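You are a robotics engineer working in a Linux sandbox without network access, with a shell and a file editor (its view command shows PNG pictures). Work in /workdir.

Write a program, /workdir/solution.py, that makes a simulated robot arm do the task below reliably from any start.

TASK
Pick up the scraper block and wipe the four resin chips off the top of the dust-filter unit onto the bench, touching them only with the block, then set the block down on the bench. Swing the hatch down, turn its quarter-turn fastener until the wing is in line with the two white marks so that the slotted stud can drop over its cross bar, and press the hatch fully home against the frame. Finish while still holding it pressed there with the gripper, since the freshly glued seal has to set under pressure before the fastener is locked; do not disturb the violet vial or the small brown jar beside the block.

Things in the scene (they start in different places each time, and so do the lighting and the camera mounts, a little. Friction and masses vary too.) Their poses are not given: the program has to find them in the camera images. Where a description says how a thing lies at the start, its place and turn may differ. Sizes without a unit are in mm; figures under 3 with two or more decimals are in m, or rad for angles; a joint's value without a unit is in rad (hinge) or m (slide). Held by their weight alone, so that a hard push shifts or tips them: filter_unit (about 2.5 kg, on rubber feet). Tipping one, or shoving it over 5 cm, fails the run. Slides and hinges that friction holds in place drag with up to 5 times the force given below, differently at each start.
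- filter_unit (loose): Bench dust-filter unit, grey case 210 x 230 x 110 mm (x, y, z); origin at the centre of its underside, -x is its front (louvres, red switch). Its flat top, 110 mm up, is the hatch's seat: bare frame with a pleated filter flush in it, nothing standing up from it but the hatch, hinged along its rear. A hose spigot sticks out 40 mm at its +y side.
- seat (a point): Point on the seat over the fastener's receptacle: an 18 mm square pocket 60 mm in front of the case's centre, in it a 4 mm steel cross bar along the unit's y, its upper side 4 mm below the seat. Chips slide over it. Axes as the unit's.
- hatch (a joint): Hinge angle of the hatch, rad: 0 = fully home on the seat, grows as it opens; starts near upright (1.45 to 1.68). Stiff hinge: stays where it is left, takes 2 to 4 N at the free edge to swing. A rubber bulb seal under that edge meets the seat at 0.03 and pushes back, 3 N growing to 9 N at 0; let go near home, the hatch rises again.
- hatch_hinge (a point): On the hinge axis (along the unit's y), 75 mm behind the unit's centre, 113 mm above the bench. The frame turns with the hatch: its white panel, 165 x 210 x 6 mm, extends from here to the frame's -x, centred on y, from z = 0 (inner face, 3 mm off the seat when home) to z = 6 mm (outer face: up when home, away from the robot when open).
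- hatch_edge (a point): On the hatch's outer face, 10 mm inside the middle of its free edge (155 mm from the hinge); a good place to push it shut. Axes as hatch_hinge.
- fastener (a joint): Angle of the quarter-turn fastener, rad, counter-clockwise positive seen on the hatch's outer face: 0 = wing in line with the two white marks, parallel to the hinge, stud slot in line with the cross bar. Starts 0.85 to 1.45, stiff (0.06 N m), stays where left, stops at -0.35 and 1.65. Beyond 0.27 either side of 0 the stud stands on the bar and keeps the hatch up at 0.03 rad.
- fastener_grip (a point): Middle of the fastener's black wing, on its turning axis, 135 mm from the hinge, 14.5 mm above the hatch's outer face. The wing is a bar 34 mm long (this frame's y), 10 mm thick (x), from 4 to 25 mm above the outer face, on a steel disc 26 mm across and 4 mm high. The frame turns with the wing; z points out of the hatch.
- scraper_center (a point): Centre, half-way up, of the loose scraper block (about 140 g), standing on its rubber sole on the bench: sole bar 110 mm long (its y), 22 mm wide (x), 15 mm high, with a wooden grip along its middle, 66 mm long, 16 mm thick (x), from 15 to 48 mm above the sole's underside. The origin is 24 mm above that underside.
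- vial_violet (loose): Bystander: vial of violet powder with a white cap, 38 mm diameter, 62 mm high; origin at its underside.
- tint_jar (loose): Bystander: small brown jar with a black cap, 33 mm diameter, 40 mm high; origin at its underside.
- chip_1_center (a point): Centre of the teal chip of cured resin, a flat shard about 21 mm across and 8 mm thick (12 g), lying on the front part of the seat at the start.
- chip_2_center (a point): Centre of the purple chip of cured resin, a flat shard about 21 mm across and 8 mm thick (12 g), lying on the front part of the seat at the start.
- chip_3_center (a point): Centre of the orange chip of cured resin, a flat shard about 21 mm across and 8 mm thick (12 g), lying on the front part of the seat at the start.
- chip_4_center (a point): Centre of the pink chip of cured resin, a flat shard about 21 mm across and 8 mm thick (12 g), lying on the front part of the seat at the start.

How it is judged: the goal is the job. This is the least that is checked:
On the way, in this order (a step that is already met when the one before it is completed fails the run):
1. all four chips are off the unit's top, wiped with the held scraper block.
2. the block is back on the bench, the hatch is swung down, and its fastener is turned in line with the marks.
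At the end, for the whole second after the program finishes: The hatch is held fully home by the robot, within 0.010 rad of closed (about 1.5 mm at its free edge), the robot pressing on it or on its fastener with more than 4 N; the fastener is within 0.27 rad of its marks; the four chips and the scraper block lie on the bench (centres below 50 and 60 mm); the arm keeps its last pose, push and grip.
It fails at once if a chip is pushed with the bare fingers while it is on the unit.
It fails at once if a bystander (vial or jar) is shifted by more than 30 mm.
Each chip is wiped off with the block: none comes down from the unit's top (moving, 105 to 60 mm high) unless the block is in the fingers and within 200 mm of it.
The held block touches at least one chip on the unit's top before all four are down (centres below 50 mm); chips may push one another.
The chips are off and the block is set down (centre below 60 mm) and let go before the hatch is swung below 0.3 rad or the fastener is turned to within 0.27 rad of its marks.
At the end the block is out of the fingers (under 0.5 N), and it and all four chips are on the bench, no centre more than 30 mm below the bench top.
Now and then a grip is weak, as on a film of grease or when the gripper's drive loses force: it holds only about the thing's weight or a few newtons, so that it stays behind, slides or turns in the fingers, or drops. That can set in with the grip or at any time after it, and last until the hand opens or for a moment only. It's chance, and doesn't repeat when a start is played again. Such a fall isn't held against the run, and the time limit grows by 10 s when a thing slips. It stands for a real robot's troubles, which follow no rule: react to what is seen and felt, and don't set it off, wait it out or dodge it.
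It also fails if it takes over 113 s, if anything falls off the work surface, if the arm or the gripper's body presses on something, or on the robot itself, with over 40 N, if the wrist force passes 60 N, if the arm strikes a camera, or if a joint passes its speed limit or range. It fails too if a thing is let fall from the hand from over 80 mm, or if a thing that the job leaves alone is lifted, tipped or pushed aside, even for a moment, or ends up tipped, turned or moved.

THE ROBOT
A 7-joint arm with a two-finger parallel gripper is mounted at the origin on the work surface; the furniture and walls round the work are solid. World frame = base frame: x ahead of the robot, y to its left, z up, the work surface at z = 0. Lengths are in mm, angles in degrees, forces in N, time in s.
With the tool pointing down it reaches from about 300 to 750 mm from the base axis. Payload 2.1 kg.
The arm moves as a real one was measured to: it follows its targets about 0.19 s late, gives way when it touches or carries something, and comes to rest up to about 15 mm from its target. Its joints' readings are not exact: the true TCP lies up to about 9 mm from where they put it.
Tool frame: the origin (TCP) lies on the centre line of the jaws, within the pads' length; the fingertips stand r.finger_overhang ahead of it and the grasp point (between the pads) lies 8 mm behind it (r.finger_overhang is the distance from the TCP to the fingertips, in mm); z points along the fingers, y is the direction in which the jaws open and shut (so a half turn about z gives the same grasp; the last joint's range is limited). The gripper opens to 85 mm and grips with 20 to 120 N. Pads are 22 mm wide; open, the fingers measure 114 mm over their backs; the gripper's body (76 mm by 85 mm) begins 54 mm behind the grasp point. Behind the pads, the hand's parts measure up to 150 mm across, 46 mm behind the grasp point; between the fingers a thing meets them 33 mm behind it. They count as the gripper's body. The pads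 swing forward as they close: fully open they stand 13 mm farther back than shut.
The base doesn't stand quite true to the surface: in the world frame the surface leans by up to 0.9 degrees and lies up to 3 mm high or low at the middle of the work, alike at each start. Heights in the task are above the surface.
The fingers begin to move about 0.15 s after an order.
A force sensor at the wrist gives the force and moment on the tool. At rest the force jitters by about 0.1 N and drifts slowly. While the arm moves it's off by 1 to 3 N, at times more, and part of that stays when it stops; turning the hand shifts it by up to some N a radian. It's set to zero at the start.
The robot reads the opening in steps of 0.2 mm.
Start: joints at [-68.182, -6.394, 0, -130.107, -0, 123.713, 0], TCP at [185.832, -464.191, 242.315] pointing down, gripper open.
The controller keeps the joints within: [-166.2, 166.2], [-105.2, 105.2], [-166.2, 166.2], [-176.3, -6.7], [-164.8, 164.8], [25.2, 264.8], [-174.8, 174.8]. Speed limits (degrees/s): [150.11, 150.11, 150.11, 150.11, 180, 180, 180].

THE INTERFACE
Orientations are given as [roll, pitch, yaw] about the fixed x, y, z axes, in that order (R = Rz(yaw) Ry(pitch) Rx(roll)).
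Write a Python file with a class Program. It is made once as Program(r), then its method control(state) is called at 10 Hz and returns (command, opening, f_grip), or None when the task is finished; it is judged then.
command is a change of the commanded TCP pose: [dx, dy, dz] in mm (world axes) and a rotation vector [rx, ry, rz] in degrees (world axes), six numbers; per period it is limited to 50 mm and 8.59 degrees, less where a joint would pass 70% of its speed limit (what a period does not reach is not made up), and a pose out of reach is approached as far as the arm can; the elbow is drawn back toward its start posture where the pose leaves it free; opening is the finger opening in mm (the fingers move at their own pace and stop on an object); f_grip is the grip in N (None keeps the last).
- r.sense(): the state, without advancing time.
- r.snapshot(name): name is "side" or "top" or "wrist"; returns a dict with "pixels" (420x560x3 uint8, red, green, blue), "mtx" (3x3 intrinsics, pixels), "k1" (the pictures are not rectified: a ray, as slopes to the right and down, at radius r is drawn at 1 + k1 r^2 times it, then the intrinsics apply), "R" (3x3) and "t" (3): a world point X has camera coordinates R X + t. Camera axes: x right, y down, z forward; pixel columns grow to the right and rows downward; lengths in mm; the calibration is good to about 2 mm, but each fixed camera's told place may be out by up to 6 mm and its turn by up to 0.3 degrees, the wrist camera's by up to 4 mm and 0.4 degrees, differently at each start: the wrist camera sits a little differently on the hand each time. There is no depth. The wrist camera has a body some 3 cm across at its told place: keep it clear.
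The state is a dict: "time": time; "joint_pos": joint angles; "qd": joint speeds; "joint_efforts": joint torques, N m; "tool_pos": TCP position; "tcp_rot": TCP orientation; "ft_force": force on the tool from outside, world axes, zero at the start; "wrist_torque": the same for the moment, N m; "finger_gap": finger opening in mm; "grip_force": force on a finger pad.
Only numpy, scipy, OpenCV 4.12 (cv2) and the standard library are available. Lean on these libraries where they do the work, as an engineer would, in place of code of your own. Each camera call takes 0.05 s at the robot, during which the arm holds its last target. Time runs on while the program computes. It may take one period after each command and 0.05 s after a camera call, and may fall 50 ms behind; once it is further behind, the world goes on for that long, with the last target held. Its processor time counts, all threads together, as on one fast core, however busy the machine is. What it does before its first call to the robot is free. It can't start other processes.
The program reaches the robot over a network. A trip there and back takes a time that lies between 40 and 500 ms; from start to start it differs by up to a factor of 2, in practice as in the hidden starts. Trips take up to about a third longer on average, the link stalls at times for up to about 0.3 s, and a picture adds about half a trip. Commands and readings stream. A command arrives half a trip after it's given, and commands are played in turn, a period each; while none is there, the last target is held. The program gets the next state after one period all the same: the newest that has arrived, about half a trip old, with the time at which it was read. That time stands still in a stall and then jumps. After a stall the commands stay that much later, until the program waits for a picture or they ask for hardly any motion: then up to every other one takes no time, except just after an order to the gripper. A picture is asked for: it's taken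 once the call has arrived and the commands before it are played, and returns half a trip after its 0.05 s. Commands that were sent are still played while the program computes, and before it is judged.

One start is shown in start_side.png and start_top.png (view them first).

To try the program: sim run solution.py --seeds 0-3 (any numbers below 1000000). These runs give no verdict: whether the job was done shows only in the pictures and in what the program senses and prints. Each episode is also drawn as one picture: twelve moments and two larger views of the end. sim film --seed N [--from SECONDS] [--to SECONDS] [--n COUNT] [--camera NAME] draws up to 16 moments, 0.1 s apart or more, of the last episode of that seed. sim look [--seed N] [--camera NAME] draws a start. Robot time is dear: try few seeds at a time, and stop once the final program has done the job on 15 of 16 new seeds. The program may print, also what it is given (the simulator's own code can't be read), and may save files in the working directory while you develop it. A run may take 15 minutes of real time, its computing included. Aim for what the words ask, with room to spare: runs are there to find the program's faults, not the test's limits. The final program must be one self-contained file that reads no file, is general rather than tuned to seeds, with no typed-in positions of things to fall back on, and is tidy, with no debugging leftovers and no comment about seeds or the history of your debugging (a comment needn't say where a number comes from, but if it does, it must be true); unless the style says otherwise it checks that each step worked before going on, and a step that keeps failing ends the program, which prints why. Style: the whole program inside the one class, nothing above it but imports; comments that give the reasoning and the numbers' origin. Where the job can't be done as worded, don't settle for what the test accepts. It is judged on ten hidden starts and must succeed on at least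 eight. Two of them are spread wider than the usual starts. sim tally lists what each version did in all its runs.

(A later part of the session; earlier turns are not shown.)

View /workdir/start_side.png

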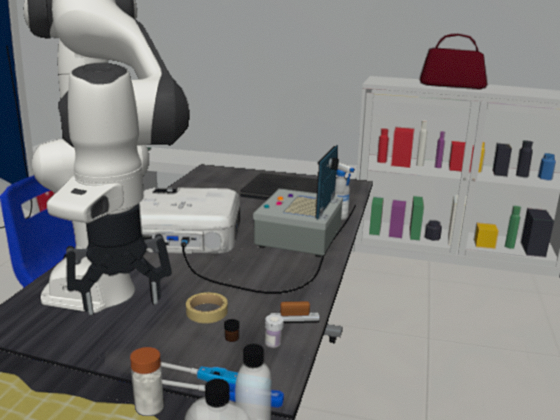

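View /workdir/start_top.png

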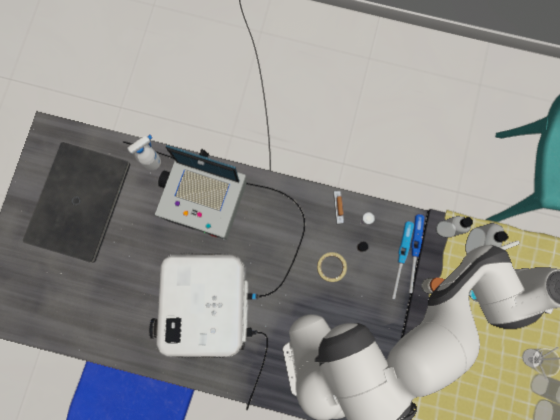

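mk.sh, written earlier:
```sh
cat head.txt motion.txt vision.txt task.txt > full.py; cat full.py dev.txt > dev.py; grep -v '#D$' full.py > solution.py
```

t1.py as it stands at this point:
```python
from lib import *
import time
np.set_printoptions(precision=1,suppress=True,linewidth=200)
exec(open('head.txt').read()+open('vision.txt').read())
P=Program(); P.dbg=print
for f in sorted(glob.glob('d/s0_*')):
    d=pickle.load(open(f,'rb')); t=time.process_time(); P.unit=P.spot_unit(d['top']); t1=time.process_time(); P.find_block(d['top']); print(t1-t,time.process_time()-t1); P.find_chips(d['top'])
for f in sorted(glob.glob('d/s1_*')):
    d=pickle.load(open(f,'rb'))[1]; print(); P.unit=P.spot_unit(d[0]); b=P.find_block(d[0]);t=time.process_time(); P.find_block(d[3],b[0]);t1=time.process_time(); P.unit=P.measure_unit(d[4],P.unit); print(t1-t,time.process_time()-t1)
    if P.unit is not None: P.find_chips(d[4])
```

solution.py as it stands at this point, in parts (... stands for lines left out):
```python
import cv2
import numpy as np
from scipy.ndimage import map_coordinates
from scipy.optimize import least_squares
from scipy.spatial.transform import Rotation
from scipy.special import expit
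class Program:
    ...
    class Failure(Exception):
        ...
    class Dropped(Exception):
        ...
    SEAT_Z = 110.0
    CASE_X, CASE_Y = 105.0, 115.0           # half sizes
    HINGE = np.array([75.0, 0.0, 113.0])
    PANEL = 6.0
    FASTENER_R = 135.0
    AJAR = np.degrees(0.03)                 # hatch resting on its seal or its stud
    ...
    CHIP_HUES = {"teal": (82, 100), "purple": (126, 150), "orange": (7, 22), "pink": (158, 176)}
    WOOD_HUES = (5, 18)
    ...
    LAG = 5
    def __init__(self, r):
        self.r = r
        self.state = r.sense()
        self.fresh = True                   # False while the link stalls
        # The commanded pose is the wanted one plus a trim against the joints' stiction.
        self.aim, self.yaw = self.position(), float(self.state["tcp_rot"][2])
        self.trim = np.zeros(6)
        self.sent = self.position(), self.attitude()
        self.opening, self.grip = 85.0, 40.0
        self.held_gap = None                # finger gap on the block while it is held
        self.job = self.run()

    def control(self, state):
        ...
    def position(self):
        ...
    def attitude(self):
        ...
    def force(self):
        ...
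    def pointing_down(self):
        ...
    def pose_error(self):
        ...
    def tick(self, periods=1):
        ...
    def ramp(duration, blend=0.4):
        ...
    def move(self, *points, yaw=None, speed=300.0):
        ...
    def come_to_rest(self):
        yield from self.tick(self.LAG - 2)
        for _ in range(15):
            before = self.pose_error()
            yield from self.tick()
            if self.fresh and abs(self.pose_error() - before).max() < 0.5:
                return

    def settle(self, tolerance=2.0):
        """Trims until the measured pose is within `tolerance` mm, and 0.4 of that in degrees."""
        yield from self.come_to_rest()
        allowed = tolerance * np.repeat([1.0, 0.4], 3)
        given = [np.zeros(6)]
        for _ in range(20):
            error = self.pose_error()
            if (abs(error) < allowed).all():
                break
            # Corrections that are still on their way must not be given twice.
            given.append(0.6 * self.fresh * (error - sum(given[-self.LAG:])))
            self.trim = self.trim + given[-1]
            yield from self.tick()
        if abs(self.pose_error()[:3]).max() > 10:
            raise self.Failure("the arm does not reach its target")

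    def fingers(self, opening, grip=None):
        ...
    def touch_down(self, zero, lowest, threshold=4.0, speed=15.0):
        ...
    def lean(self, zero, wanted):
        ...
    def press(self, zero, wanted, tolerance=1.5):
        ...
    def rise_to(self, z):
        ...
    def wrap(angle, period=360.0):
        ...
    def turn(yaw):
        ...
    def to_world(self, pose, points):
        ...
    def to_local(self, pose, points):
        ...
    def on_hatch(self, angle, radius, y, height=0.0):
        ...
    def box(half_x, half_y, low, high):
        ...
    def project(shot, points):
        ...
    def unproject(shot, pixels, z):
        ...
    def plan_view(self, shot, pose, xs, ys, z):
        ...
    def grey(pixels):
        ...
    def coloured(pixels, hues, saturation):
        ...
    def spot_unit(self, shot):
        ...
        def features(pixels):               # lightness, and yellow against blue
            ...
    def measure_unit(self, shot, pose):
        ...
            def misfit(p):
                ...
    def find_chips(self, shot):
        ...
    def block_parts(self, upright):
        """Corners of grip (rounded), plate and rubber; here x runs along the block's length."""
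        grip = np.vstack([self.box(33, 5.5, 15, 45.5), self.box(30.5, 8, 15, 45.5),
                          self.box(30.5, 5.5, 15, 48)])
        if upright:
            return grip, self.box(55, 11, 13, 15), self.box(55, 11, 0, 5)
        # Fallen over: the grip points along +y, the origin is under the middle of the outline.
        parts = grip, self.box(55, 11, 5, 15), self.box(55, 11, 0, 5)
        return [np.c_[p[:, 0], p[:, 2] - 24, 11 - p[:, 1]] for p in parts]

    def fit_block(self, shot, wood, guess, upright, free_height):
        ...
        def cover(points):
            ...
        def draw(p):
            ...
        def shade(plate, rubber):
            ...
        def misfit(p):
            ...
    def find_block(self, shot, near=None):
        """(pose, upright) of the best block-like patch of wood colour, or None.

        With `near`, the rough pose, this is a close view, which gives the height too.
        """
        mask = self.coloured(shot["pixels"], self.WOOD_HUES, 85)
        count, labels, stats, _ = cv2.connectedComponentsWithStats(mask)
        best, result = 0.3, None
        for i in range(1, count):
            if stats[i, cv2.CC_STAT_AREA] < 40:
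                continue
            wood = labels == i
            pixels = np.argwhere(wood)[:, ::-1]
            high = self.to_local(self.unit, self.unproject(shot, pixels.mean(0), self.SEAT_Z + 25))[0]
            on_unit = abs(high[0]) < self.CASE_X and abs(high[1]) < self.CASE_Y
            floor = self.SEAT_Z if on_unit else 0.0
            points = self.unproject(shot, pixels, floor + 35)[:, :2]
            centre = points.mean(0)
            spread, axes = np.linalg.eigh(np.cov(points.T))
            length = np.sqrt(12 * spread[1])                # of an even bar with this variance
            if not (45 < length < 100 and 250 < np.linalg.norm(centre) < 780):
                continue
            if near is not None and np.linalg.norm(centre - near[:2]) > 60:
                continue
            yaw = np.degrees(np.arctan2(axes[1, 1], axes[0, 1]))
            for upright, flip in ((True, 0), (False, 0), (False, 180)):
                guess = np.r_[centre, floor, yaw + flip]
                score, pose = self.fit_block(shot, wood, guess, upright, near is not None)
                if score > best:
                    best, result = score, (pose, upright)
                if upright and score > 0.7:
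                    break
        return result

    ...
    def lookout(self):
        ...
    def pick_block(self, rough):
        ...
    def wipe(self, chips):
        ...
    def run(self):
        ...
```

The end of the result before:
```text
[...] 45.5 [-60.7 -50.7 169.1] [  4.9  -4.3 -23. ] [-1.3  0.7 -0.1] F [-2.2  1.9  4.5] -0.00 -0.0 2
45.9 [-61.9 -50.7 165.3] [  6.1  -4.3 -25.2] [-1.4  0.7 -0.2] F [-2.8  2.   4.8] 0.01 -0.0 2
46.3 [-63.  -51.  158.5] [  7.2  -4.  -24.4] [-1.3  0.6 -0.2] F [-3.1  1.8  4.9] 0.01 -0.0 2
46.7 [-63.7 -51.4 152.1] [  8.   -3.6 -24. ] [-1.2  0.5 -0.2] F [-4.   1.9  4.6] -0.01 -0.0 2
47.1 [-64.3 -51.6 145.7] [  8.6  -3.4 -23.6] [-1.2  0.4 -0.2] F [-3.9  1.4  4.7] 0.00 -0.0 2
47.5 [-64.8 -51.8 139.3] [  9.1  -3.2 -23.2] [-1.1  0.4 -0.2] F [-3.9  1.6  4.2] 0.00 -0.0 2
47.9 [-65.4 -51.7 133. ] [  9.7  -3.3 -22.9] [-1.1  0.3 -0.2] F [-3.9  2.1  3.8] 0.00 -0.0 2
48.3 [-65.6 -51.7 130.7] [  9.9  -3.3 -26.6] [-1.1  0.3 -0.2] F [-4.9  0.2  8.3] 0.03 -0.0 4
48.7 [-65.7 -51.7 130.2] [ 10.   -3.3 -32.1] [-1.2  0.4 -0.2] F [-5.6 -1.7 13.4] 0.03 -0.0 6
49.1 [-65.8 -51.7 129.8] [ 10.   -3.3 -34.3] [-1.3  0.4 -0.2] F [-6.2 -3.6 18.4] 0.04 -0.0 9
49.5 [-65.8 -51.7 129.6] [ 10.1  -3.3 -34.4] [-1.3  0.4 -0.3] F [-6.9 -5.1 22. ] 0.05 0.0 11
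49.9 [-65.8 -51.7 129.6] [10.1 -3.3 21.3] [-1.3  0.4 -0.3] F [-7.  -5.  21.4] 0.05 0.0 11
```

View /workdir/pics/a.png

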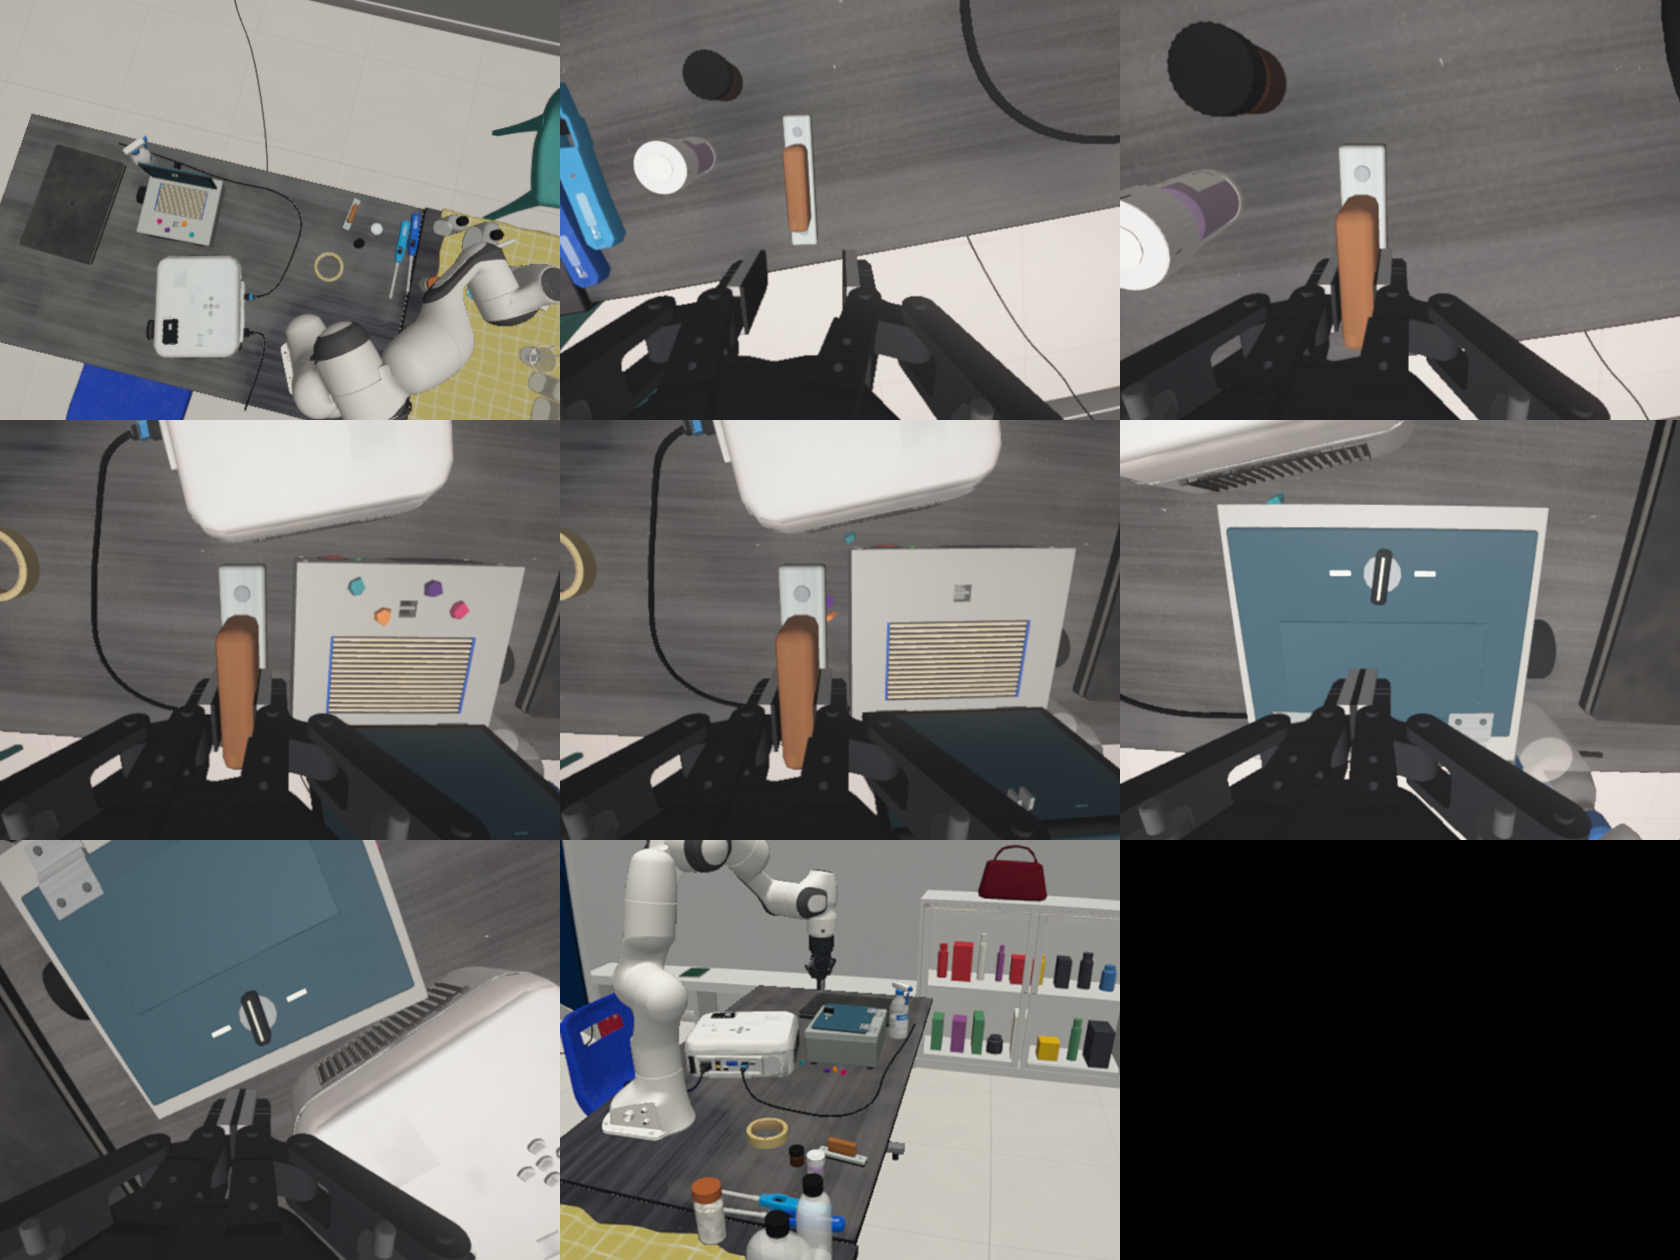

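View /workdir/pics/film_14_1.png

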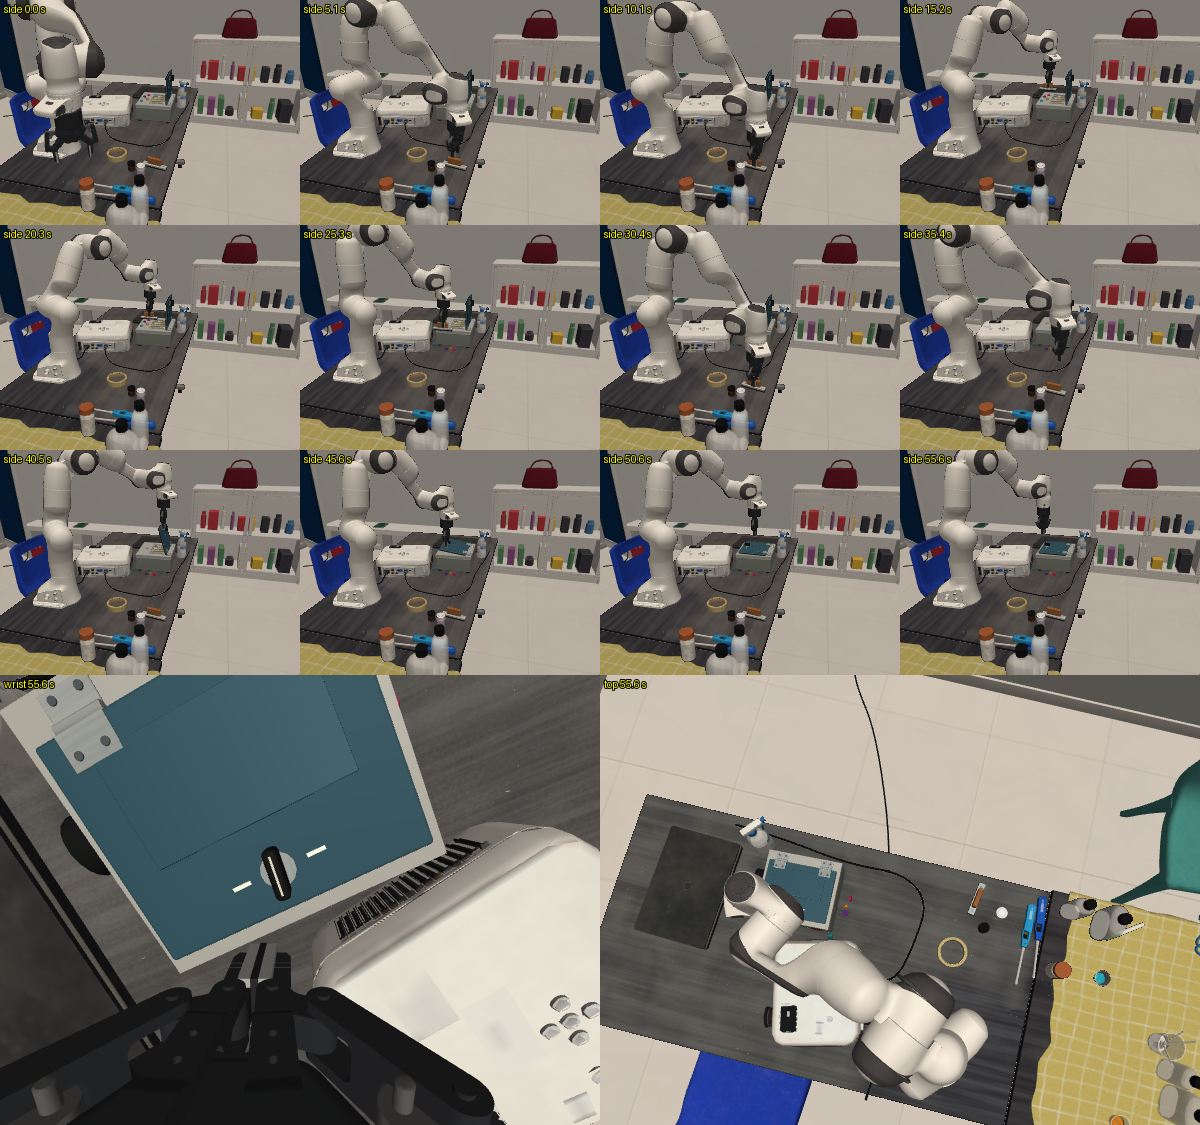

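```bash
cd /workdir; python3 - <<'E'
s=open('motion.txt').read()
s=s.replace('''    def settle(self, tolerance=2.0):
        """Trims until the measured pose is within `tolerance` mm, and 0.4 of that in degrees."""
        yield from self.come_to_rest()
        allowed = tolerance * np.repeat([1.0, 0.4], 3)
''','''    def settle(self, across=2.5, height=5.0):
        """Trims until the measured pose is within these tolerances, and within a degree."""
        yield from self.come_to_rest()
        allowed = np.array([across, across, height, 1.0, 1.0, 1.0])
''')
s=s.replace('''        self.job = self.run()
''','''        self.held_mark = None               # where the held block ends in the wrist picture
        self.hold_z = None                  # TCP height over the held block's underside
        self.unit = None                    # pose of the filter unit
        self.block_home = None              # where the block stood: known to be free bench
        self.wipes = 0
        self.job = self.run()
''')
open('motion.txt','w').write(s)
s=open('vision.txt').read()
s=s.replace('''self.box(33, 5.5, 15, 45.5), self.box(30.5, 8, 15, 45.5),
                          self.box(30.5, 5.5, 15, 48)''','''self.box(33, 4, 15, 44), self.box(29, 8, 15, 44),
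                          self.box(29, 4, 15, 48)''')
s=s.replace("        self.dbg('   ', round(overlap, 2), round(likeness, 2)) #D\n","")
s=s.replace("                self.dbg('block', upright, round(score, 2), pose) #D\n","")
s=s.replace("        return result\n","        self.dbg('block', round(best, 2), result) #D\n        return result\n")
s+='''
    def find_wing(self, shot):
        """World position of the wing's top and its angle from the marks, hatch down.

        From above the wing is a black bar with a white stripe, across a light disc. The marks
        are parallel to the hinge, so the unit's long edges give their direction best.
        """
        centre, cell = self.on_hatch(self.AJAR, self.FASTENER_R, 0, 25), 0.5
        span = np.arange(-70, 71) * cell
        view = self.grey(self.plan_view(shot, self.unit, centre[0] + span, span, centre[2]))
        grid = np.stack(np.meshgrid(span[34:-34], span[34:-34], [0], indexing="ij"), -1)[:, :, 0]
        best, found = 0.0, None
        for angle in range(-50, 130):
            x, y, _ = np.moveaxis(grid @ self.turn(angle), -1, 0)
            drawing = np.where(np.hypot(x, y) < 12, 170, 110).astype(np.float32)
            drawing[(abs(x) < 5) & (abs(y) < 17)] = 30
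            drawing[(abs(x) < 1.2) & (abs(y) < 14)] = 230
            drawing = cv2.GaussianBlur(drawing, (0, 0), 1.2)
            scores = cv2.matchTemplate(view, drawing, cv2.TM_CCOEFF_NORMED)
            _, score, _, (col, row) = cv2.minMaxLoc(scores)
            if score > best:
                best, found = score, (centre + [span[row + 36], span[col + 36], 0], angle)
        self.dbg('wing', round(best, 2), found) #D
        if best < 0.55:
            raise self.Failure("the fastener's wing is not to be seen on the shut hatch")
        return self.to_world(self.unit, found[0]), found[1]
'''
open('vision.txt','w').write(s)
E
cat > task.txt <<'E'

    def survey(self, place):
        """Looks at the unit from a point of its own frame, updates its pose, returns the picture."""
        for lift in (0, 25, 50):
            yield from self.move(self.to_world(self.unit, place) + [0, 0, lift], yaw=self.unit[3])
            yield from self.come_to_rest()
            shot = self.r.snapshot("wrist")
            pose = self.measure_unit(shot, self.unit)
            if pose is not None:
                self.unit = pose
                return shot
        raise self.Failure("the seat's edges are not to be found with the wrist camera")

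    # ------------------------------------------------------------------ block and chips

    # Unit-frame places. From LOOKOUT the wrist camera sees the whole seat past the held block;
    # going by GATE keeps the hand clear of the case and of the upright hatch.
    LOOKOUT = (-50.0, -155.0, 285.0)
    GATE = (-50.0, -225.0, 190.0)

    def pick_block(self, pose, upright):
        """Takes the block from its rough pose; raises Dropped if the fingers miss or lose it."""
        bearing = np.degrees(np.arctan2(pose[1], pose[0]))
        on_unit = pose[2] > self.SEAT_Z / 2
        # Of the two equal grasps, the one with the camera on the robot's side, off the hatch.
        facing = self.unit[3] if on_unit else bearing
        yaw = facing + self.wrap(pose[3] - facing, 180)
        # 11 mm of play a side, no more: the vial and the jar stand close by.
        width = 16 if upright else 48
        self.opening = width + 22
        view = self.to_world(np.r_[pose[:3], yaw], [10, 0, 175] if on_unit else [35, 0, 135])
        yield from self.move(self.rise_to(285), np.r_[view[:2], 285], view, yaw=yaw)
        yield from self.come_to_rest()
        found = self.find_block(self.r.snapshot("wrist"), near=pose)
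        if found is None:
            raise self.Dropped
        pose, upright = found
        yaw += self.wrap(pose[3] - yaw, 180)
        if self.block_home is None:
            self.block_home = np.r_[pose[:3], yaw]

        if upright:
            # Fingertips 25 mm up: 10 mm over the sole bar, and far over the 8 mm chips.
            width, self.hold_z = 16, 25 + self.r.finger_overhang
            self.opening = width + 22
        else:
            # A fallen block is only 22 mm high, so its height is felt. The fingertips, 3 mm
            # farther back at this opening, are put 12 mm up, which still clears the chips.
            width, self.hold_z = 48, 12 - 3 + self.r.finger_overhang
            self.opening = 0
            top = 22 + self.r.finger_overhang
            yield from self.move(self.to_world(pose, [0, -15, top + 20]), yaw=yaw, speed=150)
            yield from self.settle()
            if not (yield from self.touch_down(self.force(), pose[2] + top - 15)):
                raise self.Dropped
            pose[2] = self.position()[2] - top
            yield from self.move(self.aim + [0, 0, 30])
            yield from self.fingers(width + 22)

        yield from self.move(pose[:3] + [0, 0, self.hold_z + 40], yaw=yaw, speed=150)
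        yield from self.settle()
        zero = self.force()
        for u in self.ramp(0.8):
            self.aim[2] = pose[2] + self.hold_z + 40 * (1 - u)
            yield from self.tick()
            if self.force()[2] - zero[2] > 8:       # a finger has landed on something
                raise self.Dropped
        yield from self.settle(height=2.5 if upright else 1.0)
        gap = yield from self.fingers(0, 80)
        self.dbg('gap', gap, self.force() - zero, self.state['grip_force']) #D
        if abs(gap - width) > 4:
            yield from self.fingers(width + 22)
            raise self.Dropped
        self.held_gap = gap
        self.held_mark = self.grip_end(self.r.snapshot("wrist"))
        self.last_grasp = self.aim.copy() #D
        if on_unit:
            yield from self.move(self.aim + [0, 0, 50])
        else:
            # Straight up at first, until the sole is higher than the 62 mm vial.
            yield from self.move(self.aim + [0, 0, 115], self.to_world(self.unit, self.GATE),
                                 speed=250)

    def grip_end(self, shot):
        """Picture row at which the held block's wood ends: it changes if the block slips."""
        wood = self.coloured(shot["pixels"], self.WOOD_HUES, 85)
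        count, _, stats, _ = cv2.connectedComponentsWithStats(wood)
        return stats[1 + stats[1:, cv2.CC_STAT_AREA].argmax(), cv2.CC_STAT_TOP] if count > 1 else 0

    def release(self):
        opening, self.held_gap = self.held_gap + 20, None
        if (yield from self.fingers(opening)) < opening - 5:
            raise self.Failure("the fingers do not open")

    def wipe(self, chips):
        """One stroke toward the unit's -y side, where the bench is free of spigot and hatch."""
        spots = np.array(list(chips.values()))
        # The 110 mm sole is centred on the chips; past x = -10 the hand would near the hatch.
        x = np.clip((spots[:, 0].min() + spots[:, 0].max()) / 2, -70, -10)
        # Half a chip, half the block, and 14 mm for the errors.
        half_width = max(11.0, self.held_gap / 2)
        y = min(spots[:, 1].max() + 11 + half_width + 14, self.CASE_Y + half_width - 8)
        finish = -self.CASE_Y + half_width - 4      # the leading face just past the edge
        level = self.SEAT_Z + self.hold_z
        path = self.to_world(self.unit, [(x, y - 30, level + 45), (x, y, level + 15)])
        yield from self.move(*path, yaw=self.unit[3], speed=250)
        yield from self.settle(across=3)
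        zero = self.force()
        if not (yield from self.touch_down(zero, self.unit[2] + level - 18)):
            raise self.Failure("the block does not meet the seat")
        contact = self.position()[2]
        self.dbg('touch', self.to_local(self.unit, self.position()), level) #D
        self.wipes += 1

        # 4 N keeps the sole down without dragging the unit. The soft arm trails its target,
        # so the stroke ends on the measured position, slowly, not to fling the chips.
        while y > finish - 60:
            left = self.to_local(self.unit, self.position())[1] - finish
            if left < 0:
                break
            loose = (self.state["finger_gap"] > self.held_gap + 2
                     or self.position()[2] < contact - (self.hold_z - 12) / 2)
            if loose and left > 25:
                # Leave it standing on the seat, to be taken afresh.
                self.aim[:2] = self.position()[:2]
                yield from self.release()
                raise self.Dropped
            y -= 0.1 * np.clip(1.2 * left, 15, 50) * self.fresh
            self.aim[:2] = self.to_world(self.unit, [x, y, 0])[:2]
            self.lean(zero, 4)
            yield from self.tick()
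        self.dbg('end', self.to_local(self.unit, self.position())) #D
        yield from self.move(self.aim + [0, 0, 35], speed=100)

    def wipe_chips(self):
        """True once the seat is seen clear; False if the block should be taken afresh."""
        for strokes in range(3):
            shot = yield from self.survey(self.LOOKOUT)
            chips = self.find_chips(shot)
            self.dbg('mark', self.grip_end(shot) - self.held_mark) #D
            if not chips:
                return True
            if strokes == 2 or abs(self.grip_end(shot) - self.held_mark) > 5:
                return False
            yield from self.wipe(chips)

    def set_block_down(self):
        spot = self.block_home[:3] + [0, 0, self.hold_z]
        # A block that has slipped hangs lower, so the feeling starts higher.
        slipped = abs(self.grip_end(self.r.snapshot("wrist")) - self.held_mark) > 5
        yield from self.move(self.to_world(self.unit, self.GATE), spot + [0, 0, 115],
                             yaw=self.block_home[3])
        yield from self.move(spot + [0, 0, 40 if slipped else 14], speed=200)
        yield from self.settle(across=4)
        if not (yield from self.touch_down(self.force(), spot[2] - 20)):
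            raise self.Failure("the block does not meet the bench")
        self.dbg('put', self.position() - spot) #D
        yield from self.release()
        yield from self.move(self.aim + [0, 0, 120])

    def search_block(self, start):
        """Looks under the hand, then from the top camera, at last with the arm back at `start`."""
        self.opening = max(self.opening, 38)
        yield from self.move(self.rise_to(300))
        yield from self.come_to_rest()
        found = self.find_block(self.r.snapshot("wrist")) or self.find_block(self.r.snapshot("top"))
        if found is None:
            # Round the base, not over it.
            middle = self.aim[:2] + start[:2]
            middle *= 450 / np.linalg.norm(middle)
            yield from self.move(np.r_[middle, 300], np.r_[start[:2], 300], yaw=0, speed=400)
            yield from self.come_to_rest()
            found = self.find_block(self.r.snapshot("top"))
        if found is None:
            raise self.Failure("the scraper block is nowhere to be seen")
        return found

    def clear_seat(self, block):
        """Ends with the chips off the unit and the block let go on the bench."""
        start, clear = self.aim.copy(), False
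        for _ in range(5):
            block = block or (yield from self.search_block(start))
            if self.wipes and block[0][2] < self.SEAT_Z / 2:
                # A block that fell onto the bench after its work was done may stay there.
                if clear or not self.find_chips((yield from self.survey(self.LOOKOUT))):
                    return
            try:
                yield from self.pick_block(*block)
                clear = yield from self.wipe_chips()
                yield from self.set_block_down()
                if clear:
                    return
            except self.Dropped:
                print("The block is not in the fingers: looking for it again.")
            block = None
        raise self.Failure("the chips are not wiped off after five tries with the block")

    # ------------------------------------------------------------------ hatch and fastener

    # The hatch is pushed this far off its middle, so that the fingers miss the wing.
    PUSH_Y = -55.0

    def pushing_at(self, angle, radius):
        """TCP that puts the near corner of the shut, 22 mm wide fingertips on the hatch."""
        corner = self.on_hatch(angle, radius, self.PUSH_Y)
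        return self.to_world(self.unit, corner + [11, 0, self.r.finger_overhang])

    def pushed_angle(self):
        """The hatch's angle if the fingertips are on it."""
        x, _, z = (self.to_local(self.unit, self.position()) - self.HINGE
                   - [11, 0, self.r.finger_overhang])
        return np.degrees(np.arctan2(z, -x) - np.arcsin(self.PANEL / np.hypot(x, z)))

    def swing_hatch(self):
        """Draws the hatch down from behind to some 10 degrees; returns the hinge's drag."""
        self.opening = 0
        # The hatch stands at 96 degrees at most, its edge 278 mm up; come round its side.
        angle = 103.0
        behind = self.pushing_at(angle, 148)
        beside = self.to_world(self.unit, [100, -200, 320])
        yield from self.move(self.rise_to(200), beside, np.r_[behind[:2], beside[2]], yaw=self.unit[3])
        yield from self.move(behind, speed=150)
        yield from self.settle(across=4, height=3)
        zero = self.force()
        while (self.force() - zero) @ self.turn(self.unit[3])[:, 0] < 2.5 and angle > 78:
            angle -= 1.0 * self.fresh
            self.aim = self.pushing_at(angle, 148)
            yield from self.tick()

        # A level pull of some 9 N at this height would tip the 2.5 kg unit. So from first
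        # contact the fingers also slide toward the hinge: their friction holds its rear down.
        met, drags = angle, []
        self.dbg('met', met, self.pushed_angle()) #D
        while self.pushed_angle() > 14:
            load = self.force() - zero
            if np.linalg.norm(load) > 38 or angle < -30:
                raise self.Failure("the hatch does not swing down")
            now = np.radians(self.pushed_angle())
            drags.append(load @ self.turn(self.unit[3]) @ [np.sin(now), 0, np.cos(now)])
            angle -= min(2.0, 1.0 + 0.05 * (met - angle)) * self.fresh
            self.aim = self.pushing_at(angle, max(116, 148 - 3.0 * (met - angle)))
            yield from self.tick()
        yield from self.come_to_rest()
        self.dbg('swung', self.pushed_angle(), self.to_local(self.unit, self.position()), np.median(drags), max(drags)) #D
        yield from self.move(self.position() + [0, 0, 25])
        return np.median(drags)

    def press_hatch(self, angle, force):
        """Presses near the free edge of a hatch open by at most `angle`; returns the TCP's height."""
        spot = self.pushing_at(0, 156)
        over = np.r_[spot[:2], self.pushing_at(angle, 156)[2] + 8]
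        yield from self.move(np.r_[spot[:2], max(self.aim[2], over[2])], yaw=self.unit[3])
        yield from self.move(over, speed=150)
        yield from self.settle(across=3)
        zero = self.force()
        met = yield from self.touch_down(zero, spot[2] - 15, threshold=force - 10, speed=22)
        if not (met and (yield from self.press(zero, force))):
            raise self.Failure("the hatch gives no steady resistance")
        self.dbg('pressed', self.to_local(self.unit, self.position()), self.position()[2], self.force() - zero) #D
        return self.position()[2]

    def view_wing(self, wing, yaw):
        """Measures the wing with the camera, which is 70 mm behind the TCP, about over it."""
        yield from self.move(wing + self.turn(yaw) @ [45, 0, 55], yaw=yaw)
        yield from self.come_to_rest()
        return self.find_wing(self.r.snapshot("wrist"))

    def align_fastener(self, face_z):
        """Turns the wing to its marks. With the TCP at `face_z` the fingertips touch the hatch."""
        yield from self.move(self.position() + [0, 0, 50])
        first, angle = self.find_wing((yield from self.survey((-15, 0, 205))))
        # The jaws shut across the wing. Of the two ways, take the one nearly half a turn from
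        # here if the last joint allows: the mean of both views cancels the camera's offset.
        aligned = self.unit[3] + 90
        if self.state["joint_pos"][6] - (aligned + angle - self.yaw) < -160:
            aligned -= 180
        second, angle = yield from self.view_wing(first, aligned + angle)
        wing = (first + second) / 2
        for _ in range(4):
            if abs(angle) <= 6:                     # the stud drops within 15 degrees
                self.opening = 0
                return
            self.opening = 34
            yield from self.move(np.r_[wing[:2], face_z + 38], yaw=aligned + angle, speed=150)
            yield from self.settle(across=2)
            # Fingertips 6 mm over the disc, 15 mm down the wing.
            yield from self.move(np.r_[wing[:2], face_z + 10], speed=60)
            yield from self.settle(across=2, height=2.5)
            gap = yield from self.fingers(0, 70)
            self.dbg('wing gap', gap, self.force(), self.state['grip_force']) #D
            if abs(gap - 10) < 4:
                yield from self.move(self.aim, yaw=aligned)
                yield from self.come_to_rest()
                # The wrist gives way under the torque: make up what it fell short.
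                self.dbg('turned', self.pose_error(), self.force(), self.state['wrist_torque'][2], self.state['finger_gap']) #D
                yield from self.move(self.aim, yaw=aligned + np.clip(self.pose_error()[5], -10, 10))
                yield from self.tick(2)
            yield from self.fingers(34)
            yield from self.move(self.aim + [0, 0, 35])
            _, angle = yield from self.view_wing(wing, aligned)
        raise self.Failure("the fastener does not turn to its marks")

    def run(self):
        top = self.r.snapshot("top")
        self.unit = self.spot_unit(top)
        yield from self.clear_seat(self.find_block(top))
        drag = yield from self.swing_hatch()

        # The seal's 9 N, the hinge's drag and as much as the seal again, under the 40 N limit.
        force = min(18 + drag, 35)
        # With the wing still across, the stud stops the hatch at 0.03 rad: a known height.
        ajar_z = yield from self.press_hatch(12, force)
        yield from self.align_fastener(ajar_z)
        home_z = yield from self.press_hatch(self.AJAR, force)
        self.dbg('SINK', ajar_z - home_z) #D
        # Home is 4.6 mm lower here; 0.01 rad would be 1.5 mm of that.
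        if ajar_z - home_z < 3.1:
            raise self.Failure(f"the hatch sank only {ajar_z - home_z:.1f} mm, so it may not be home")
        print(f"Done: the hatch sank {ajar_z - home_z:.1f} mm and is held home with {force:.0f} N.")
E
sh mk.sh; sim run dev.py --seeds 3-6
```

```text
seed 3: ran (73.15 s, 0.72 s of it while the program computed)
  peaks (forces smoothed over 0.04 s; joint_speed as a share of its limit): {'wrist_N': 22.85, 'joint_speed': 0.46}
  printed:
    id 9216116228
    0.0 spot_unit 0.8354396820068359 [460. 290.   0. -20.]
    0.0 block 0.55 (array([ 481.1,  -26.5,   -0. , -147.3]), True)
    4.0 block 0.74 (array([ 484.3,  -27.6,   -5.5, -146.6]), True)
    5.9 settle 3 [ 1.6 -1.4  0.7 -0.6 -0.8  1. ] [ 1.4 -1.   0.6 -0.5 -0.7  0.9]
    7.6 settle 1 [ 2.3 -0.4 -1.2 -0.1 -0.  -0. ] [ 1.4 -1.   0.6 -0.5 -0.7  0.9]
    8.4 gap 14.49 [-2.5  0.1  5.4] 78.94437789916992
    12.6 measure_unit [466.6 287.6   2.2 -22. ] [29 20 20]
    12.6 chips {'teal': array([-80. ,  18.6]), 'purple': array([-85.9, -56. ]), 'orange': array([-56.6,  55.9]), 'pink': array([-49.6, -24.7])}
    12.6 mark 1
    16.0 settle 8 [-1.3  2.2  0.4  0.7  0.4 -0.5] [ 2.   5.4  4.5  0.8 -0.4 -0.4]
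    18.0 touch [-66.7  92.5 140.9] 146.0
    22.9 end [ -66.6 -109.   139.4]
    25.1 measure_unit [467.3 287.7   1.7 -22. ] [30 20 20]
    25.1 chips {}
    25.1 mark 1
    29.3 settle 6 [ 1.6 -3.9 -0.8 -0.6 -0.1  0.7] [ 5.5  0.5  4.2  0.2 -0.9  0.4]
    30.8 put [-1.   1.9  1.9]
    35.4 settle 1 [-2.9 -0.3 -2.3 -0.7 -0.3 -0.8] [ 5.5  0.5  4.2  0.2 -0.9  0.4]
    37.9 met 78.0 86.12021532723145
    42.9 swung 2.7053386606684113 [-27.1 -50.7 135.4] 3.352878490097627 4.480782397891227
    45.7 settle 8 [-2.7  0.1  1.1  0.4  0.4 -0.3] [-5.2 -0.   6.3  0.5  0.2 -0.5]
    50.0 pressed [-73.9 -61.4 129.8] 131.4834335092446 [-6.9 -4.1 20.1]
    52.1 measure_unit [468.1 288.8   1.1 -22.1] [30 20 20]
    52.1 wing 0.87 (array([-61.5,   0.5, 148. ]), 60)
    55.6 wing 0.87 (array([-58.5,   0. , 148. ]), 59)
    58.1 settle 8 [ 2.  -0.2 -1.4  0.   0.   0. ] [ 0.7  1.4  0.3  0.8 -0.2  0.2]
    59.5 settle 1 [ 1.2  1.  -0.4  0.3 -0.3  0.2] [ 0.7  1.4  0.3  0.8 -0.2  0.2]
    60.3 wing gap 8.073 [-2.9 -2.2  5. ] 71.91242694854736
    62.1 turned [ 1.4  0.6 -0.7 -0.1 -0.3 -1.5] [-4.6 -2.1  5.7] 0.15190280898577413 8.073
    65.6 wing 0.85 (array([-60. ,  -1.5, 148. ]), 0)
    69.2 settle 1 [ 1.3  1.4  0.9 -0.1 -0.6 -0.7] [ 0.7  1.4  0.3  0.8 -0.2  0.2]
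    71.6 pressed [-70.8 -56.6 126.8] 127.97925440982671 [-7.3 -4.7 20.5]
    71.6 SINK 3.5041790994178967
    Done: the hatch sank 3.5 mm and is held home with 21 N.
seed 4: ran (79.32 s, 0.79 s of it while the program computed)
  peaks (forces smoothed over 0.04 s; joint_speed as a share of its limit): {'wrist_N': 26.98, 'joint_speed': 0.41}
  printed:
    id 9216116229
    0.0 spot_unit 0.8564348816871643 [460. 355.   0. -24.]
    0.0 block 0.48 (array([ 423.3, -185.1,   -0. ,  154.3]), True)
    3.6 block 0.62 (array([ 430. , -197.3,  -10.2,  155.5]), True)
    5.6 settle 2 [ 0.9 -2.3  0.7 -0.8 -0.5  1. ] [ 0.6 -1.3  0.4 -0.5 -0.3  0.6]
    7.4 settle 1 [ 2.4 -1.7 -1.2 -0.3 -0.1  0.2] [ 0.6 -1.3  0.4 -0.5 -0.3  0.6]
    8.2 gap 14.697 [-0.3  0.6  2. ] 78.43417167663574
    12.8 measure_unit [469.4 349.3  -0.8 -25.4] [30 20 20]
    12.8 chips {'teal': array([-85.6, -61.4]), 'purple': array([-49.5,  60. ]), 'orange': array([-59.9, -16.6]), 'pink': array([-85.6,  18.5])}
    12.8 mark 0
    16.4 settle 8 [-0.2  2.   0.2  0.6  0.1 -0.4] [ 2.   6.   4.8  0.9 -0.3 -0.4]
    19.1 touch [-66.2  96.8 136.7] 146.0
    24.1 end [ -66.2 -109.   135.2]
    26.4 measure_unit [470.  349.6  -1.5 -25.5] [30 20 19]
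    26.4 chips {}
    26.4 mark 1
    31.7 settle 7 [ 0.5 -3.6 -1.3 -0.6  0.1  0.6] [ 3.6 -0.9  4.3 -0.1 -0.5  0.4]
    33.9 put [ 0.3  2.1 -2.5]
    39.4 settle 1 [-1.1  2.2 -2.3 -0.1 -0.6 -0.8] [ 3.6 -0.9  4.3 -0.1 -0.5  0.4]
    41.7 met 80.0 89.22936546947744
    47.2 swung 1.4847217292153945 [-34.9 -47.4 133.1] 7.055849495725141 8.4461336894525
    50.2 settle 10 [-2.2 -0.   0.9  0.3  0.4 -0.3] [-10.6  -1.5   7.4   0.3   0.8  -1. ]
    54.3 pressed [-76.6 -65.3 132.9] 131.39770516923056 [-6.9 -5.9 24.1]
    56.6 measure_unit [471.2 349.9  -3.3 -25.4] [30 20 20]
    56.6 wing 0.91 (array([-61.5,  -0.5, 148. ]), 80)
    60.5 wing 0.87 (array([-59. ,   0.5, 148. ]), 80)
    63.8 settle 14 [ 1.3  0.1 -0.9 -0.3 -0.1  0.1] [ 4.3  4.2  0.9  0.5 -0.3  0.4]
    65.2 settle 1 [-1.5 -1.2 -0.4  0.1 -0.6  0.2] [ 4.3  4.2  0.9  0.5 -0.3  0.4]
    66.0 wing gap 8.073 [-0.9 -1.   1.7] 72.08692789077759
    68.1 turned [ 0.5  0.8 -1.   0.5 -0.7 -1.8] [-4.9 -3.6  4.7] 0.16225947069282393 8.073
    71.3 wing 0.89 (array([-59.,  -2., 148.]), -1)
    75.0 settle 1 [-2.2 -1.6  0.5  0.2 -0.5 -0.7] [ 4.3  4.2  0.9  0.5 -0.3  0.4]
    77.7 pressed [-69.2 -52.6 131.4] 128.08413534413143 [-7.4 -6.1 24.9]
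    77.7 SINK 3.313569825099137
    Done: the hatch sank 3.3 mm and is held home with 25 N.
seed 5: ran (77.99 s, 0.71 s of it while the program computed)
  peaks (forces smoothed over 0.04 s; joint_speed as a share of its limit): {'wrist_N': 21.9, 'joint_speed': 0.39}
  printed:
    id 9216116229
    0.0 spot_unit 0.8682889342308044 [445. 395.   0.  -8.]
    0.0 block 0.58 (array([ 409.7, -218.4,   -0. , -165.4]), True)
    3.5 block 0.78 (array([ 408.3, -225.4,   -9.7, -164.5]), True)
    5.7 settle 3 [ 0.3 -2.5  0.1 -0.9 -0.4  1. ] [ 0.4 -1.9  0.1 -0.8 -0.4  0.9]
    7.4 settle 1 [ 2.3 -1.7 -0.8 -0.1 -0.  -0. ] [ 0.4 -1.9  0.1 -0.8 -0.4  0.9]
    8.2 gap 14.697 [-1.5  0.9  3.6] 78.51107597351074
    12.8 measure_unit [445.1 390.6  -0.7  -6.3] [30 20 20]
    12.8 chips {'teal': array([-81.3, -46.9]), 'purple': array([-59.1,  56.7]), 'orange': array([-52.3, -22.5]), 'pink': array([-75.6,  16.5])}
    12.8 mark 0
    16.3 settle 8 [-0.6  2.9  2.7  0.9  0.2 -0.4] [ 1.6  8.   7.6  1.3 -0.3 -0.4]
    18.7 touch [-65.7  95.4 141.1] 146.0
    23.6 end [ -62.6 -110.5  139.8]
    26.1 measure_unit [445.8 390.8  -1.4  -6.2] [30 18 20]
    26.1 chips {}
    26.1 mark 0
    31.6 settle 8 [ 0.3 -2.4 -4.1 -0.6  0.4  0.2] [ 3.7 -2.3  2.6 -0.3 -0.5  0.5]
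    33.0 put [-2.4  2.5  1.5]
    39.2 settle 6 [-3.8  2.5  0.7  0.7  0.  -0.4] [-0.1  3.3  3.4  0.9 -0.5 -0.1]
    41.7 met 78.0 85.5176753602013
    46.7 swung 3.653534159682926 [-29.3 -52.2 137.4] 2.921987448565474 4.2695899978881755
    49.4 settle 7 [-2.9 -1.7  2.  -0.2  0.3 -0.2] [-5.9  0.3  5.9  0.5  0.4 -0.6]
    53.7 pressed [-75.6 -60.  133. ] 131.59681949689815 [-6.4 -5.5 19.7]
    55.8 measure_unit [446.  392.1  -2.1  -6.3] [30 20 20]
    55.8 wing 0.93 (array([-61.5,   0.5, 148. ]), 62)
    59.5 wing 0.9 (array([-55.,  -3., 148.]), 62)
    62.7 settle 13 [ 1.8  1.3 -0.2 -0.1 -0.2  0.1] [ 2.7  3.8  0.5  0.8 -0.4  0.4]
    64.1 settle 1 [-1.3 -0.6 -0.4  0.  -0.3  0.2] [ 2.7  3.8  0.5  0.8 -0.4  0.4]
    64.9 wing gap 8.073 [-1.1 -2.   2.6] 71.24697804450989
    66.8 turned [-0.1  0.7 -0.7  0.2 -0.3 -1.9] [-4.5 -4.2  5.2] 0.22909227210738023 8.073
    70.3 wing 0.87 (array([-58.,  -5., 148.]), -1)
    74.0 settle 1 [-1.  -1.1  0.7 -0.1 -0.3 -0.8] [ 2.7  3.8  0.5  0.8 -0.4  0.4]
    76.5 pressed [-69.5 -53.8 130.2] 128.10521654743312 [-5.7 -5.2 19.9]
    76.5 SINK 3.491602949465033
    Done: the hatch sank 3.5 mm and is held home with 21 N.
seed 6: ran (76.83 s, 0.73 s of it while the program computed)
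  peaks (forces smoothed over 0.04 s; joint_speed as a share of its limit): {'wrist_N': 26.97, 'joint_speed': 0.51}
  printed:
    id 9216116227
    0.0 spot_unit 0.8561424016952515 [465. 355.   0. -16.]
    0.0 block 0.51 (array([485.3, -33.4,  -0. ,  48.1]), True)
    4.0 block 0.78 (array([487.5, -37.9,  -3.6,  48.8]), True)
    5.9 settle 3 [ 1.6 -1.6  0.7 -0.7 -0.8  1. ] [ 1.5 -1.   0.6 -0.6 -0.7  0.9]
    7.6 settle 1 [ 2.2 -0.6 -1.2 -0.1 -0.1 -0. ] [ 1.5 -1.   0.6 -0.6 -0.7  0.9]
    8.4 gap 14.49 [-1.7  0.1  4.3] 78.78890633583069
    13.0 measure_unit [471.5 349.2   3.8 -15.8] [30 20 20]
    13.0 chips {'teal': array([-50.6, -17.2]), 'purple': array([-52.8,  50. ]), 'orange': array([-71.3, -56.9]), 'pink': array([-85.1,  11.6])}
    13.0 mark 0
    16.4 settle 7 [-0.7  2.6  1.6  0.8  0.3 -0.5] [ 1.7  4.8  4.9  0.6 -0.4 -0. ]
    18.4 touch [-66.7  85.7 141.7] 146.0
    23.2 end [ -64.6 -108.   140.2]
    25.4 measure_unit [472.1 348.9   3.2 -15.9] [30 20 18]
    25.4 chips {}
    25.4 mark 0
    29.8 settle 6 [ 2.  -3.7 -0.6 -0.6 -0.2  0.5] [ 5.7  0.2  4.8  0.2 -1.   0.5]
    31.3 put [-1.   1.8  2.3]
    36.2 settle 1 [-3.8  1.3 -2.7 -0.2 -0.1 -1. ] [ 5.7  0.2  4.8  0.2 -1.   0.5]
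    38.4 met 81.0 89.69765122896516
    44.0 swung 3.2368619609826164 [-30.1 -48.5 136.6] 7.1174063185036 8.452076897333322
    47.0 settle 10 [-2.2  0.2  0.8  0.3  0.3 -0.2] [-10.2  -1.    6.9   0.3   0.8  -0.9]
    51.3 pressed [-79.1 -63.4 128.3] 131.528566732686 [-7.6 -5.7 24.8]
    53.6 measure_unit [473.1 350.2   2.6 -15.8] [30 20 20]
    53.6 wing 0.91 (array([-61.5,   0.5, 148. ]), 58)
    57.2 wing 0.88 (array([-60.5,  -1.5, 148. ]), 57)
    61.0 settle 20 [ 1.7  0.8 -0.  -0.3 -0.2  0.1] [ 4.9  3.6  0.9  0.3 -0.6  0.5]
    62.3 settle 1 [-1.6 -1.3 -0.5 -0.  -0.5  0.2] [ 4.9  3.6  0.9  0.3 -0.6  0.5]
    63.1 wing gap 8.073 [-1.6 -2.   1.6] 71.9092583656311
    65.0 turned [-0.  -0.1 -0.9  0.6 -0.3 -2.1] [-6.1 -3.6  5.2] 0.22701798703974616 8.073
    68.4 wing 0.9 (array([-61. ,  -1.5, 148. ]), 0)
    72.1 settle 1 [-2.7 -1.3  0.5  0.2 -0.3 -0.9] [ 4.9  3.6  0.9  0.3 -0.6  0.5]
    75.3 pressed [-68.  -53.  125.5] 128.13985227096285 [-7.5 -5.8 23.9]
    75.3 SINK 3.38871446172314
    Done: the hatch sank 3.4 mm and is held home with 25 N.
seed 3 drawn, picture: /workdir/pics/film_18_3.png
seed 4 drawn, picture: /workdir/pics/film_18_4.png
seed 5 drawn, picture: /workdir/pics/film_18_5.png
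seed 6 drawn, picture: /workdir/pics/film_18_6.png
4 run
```

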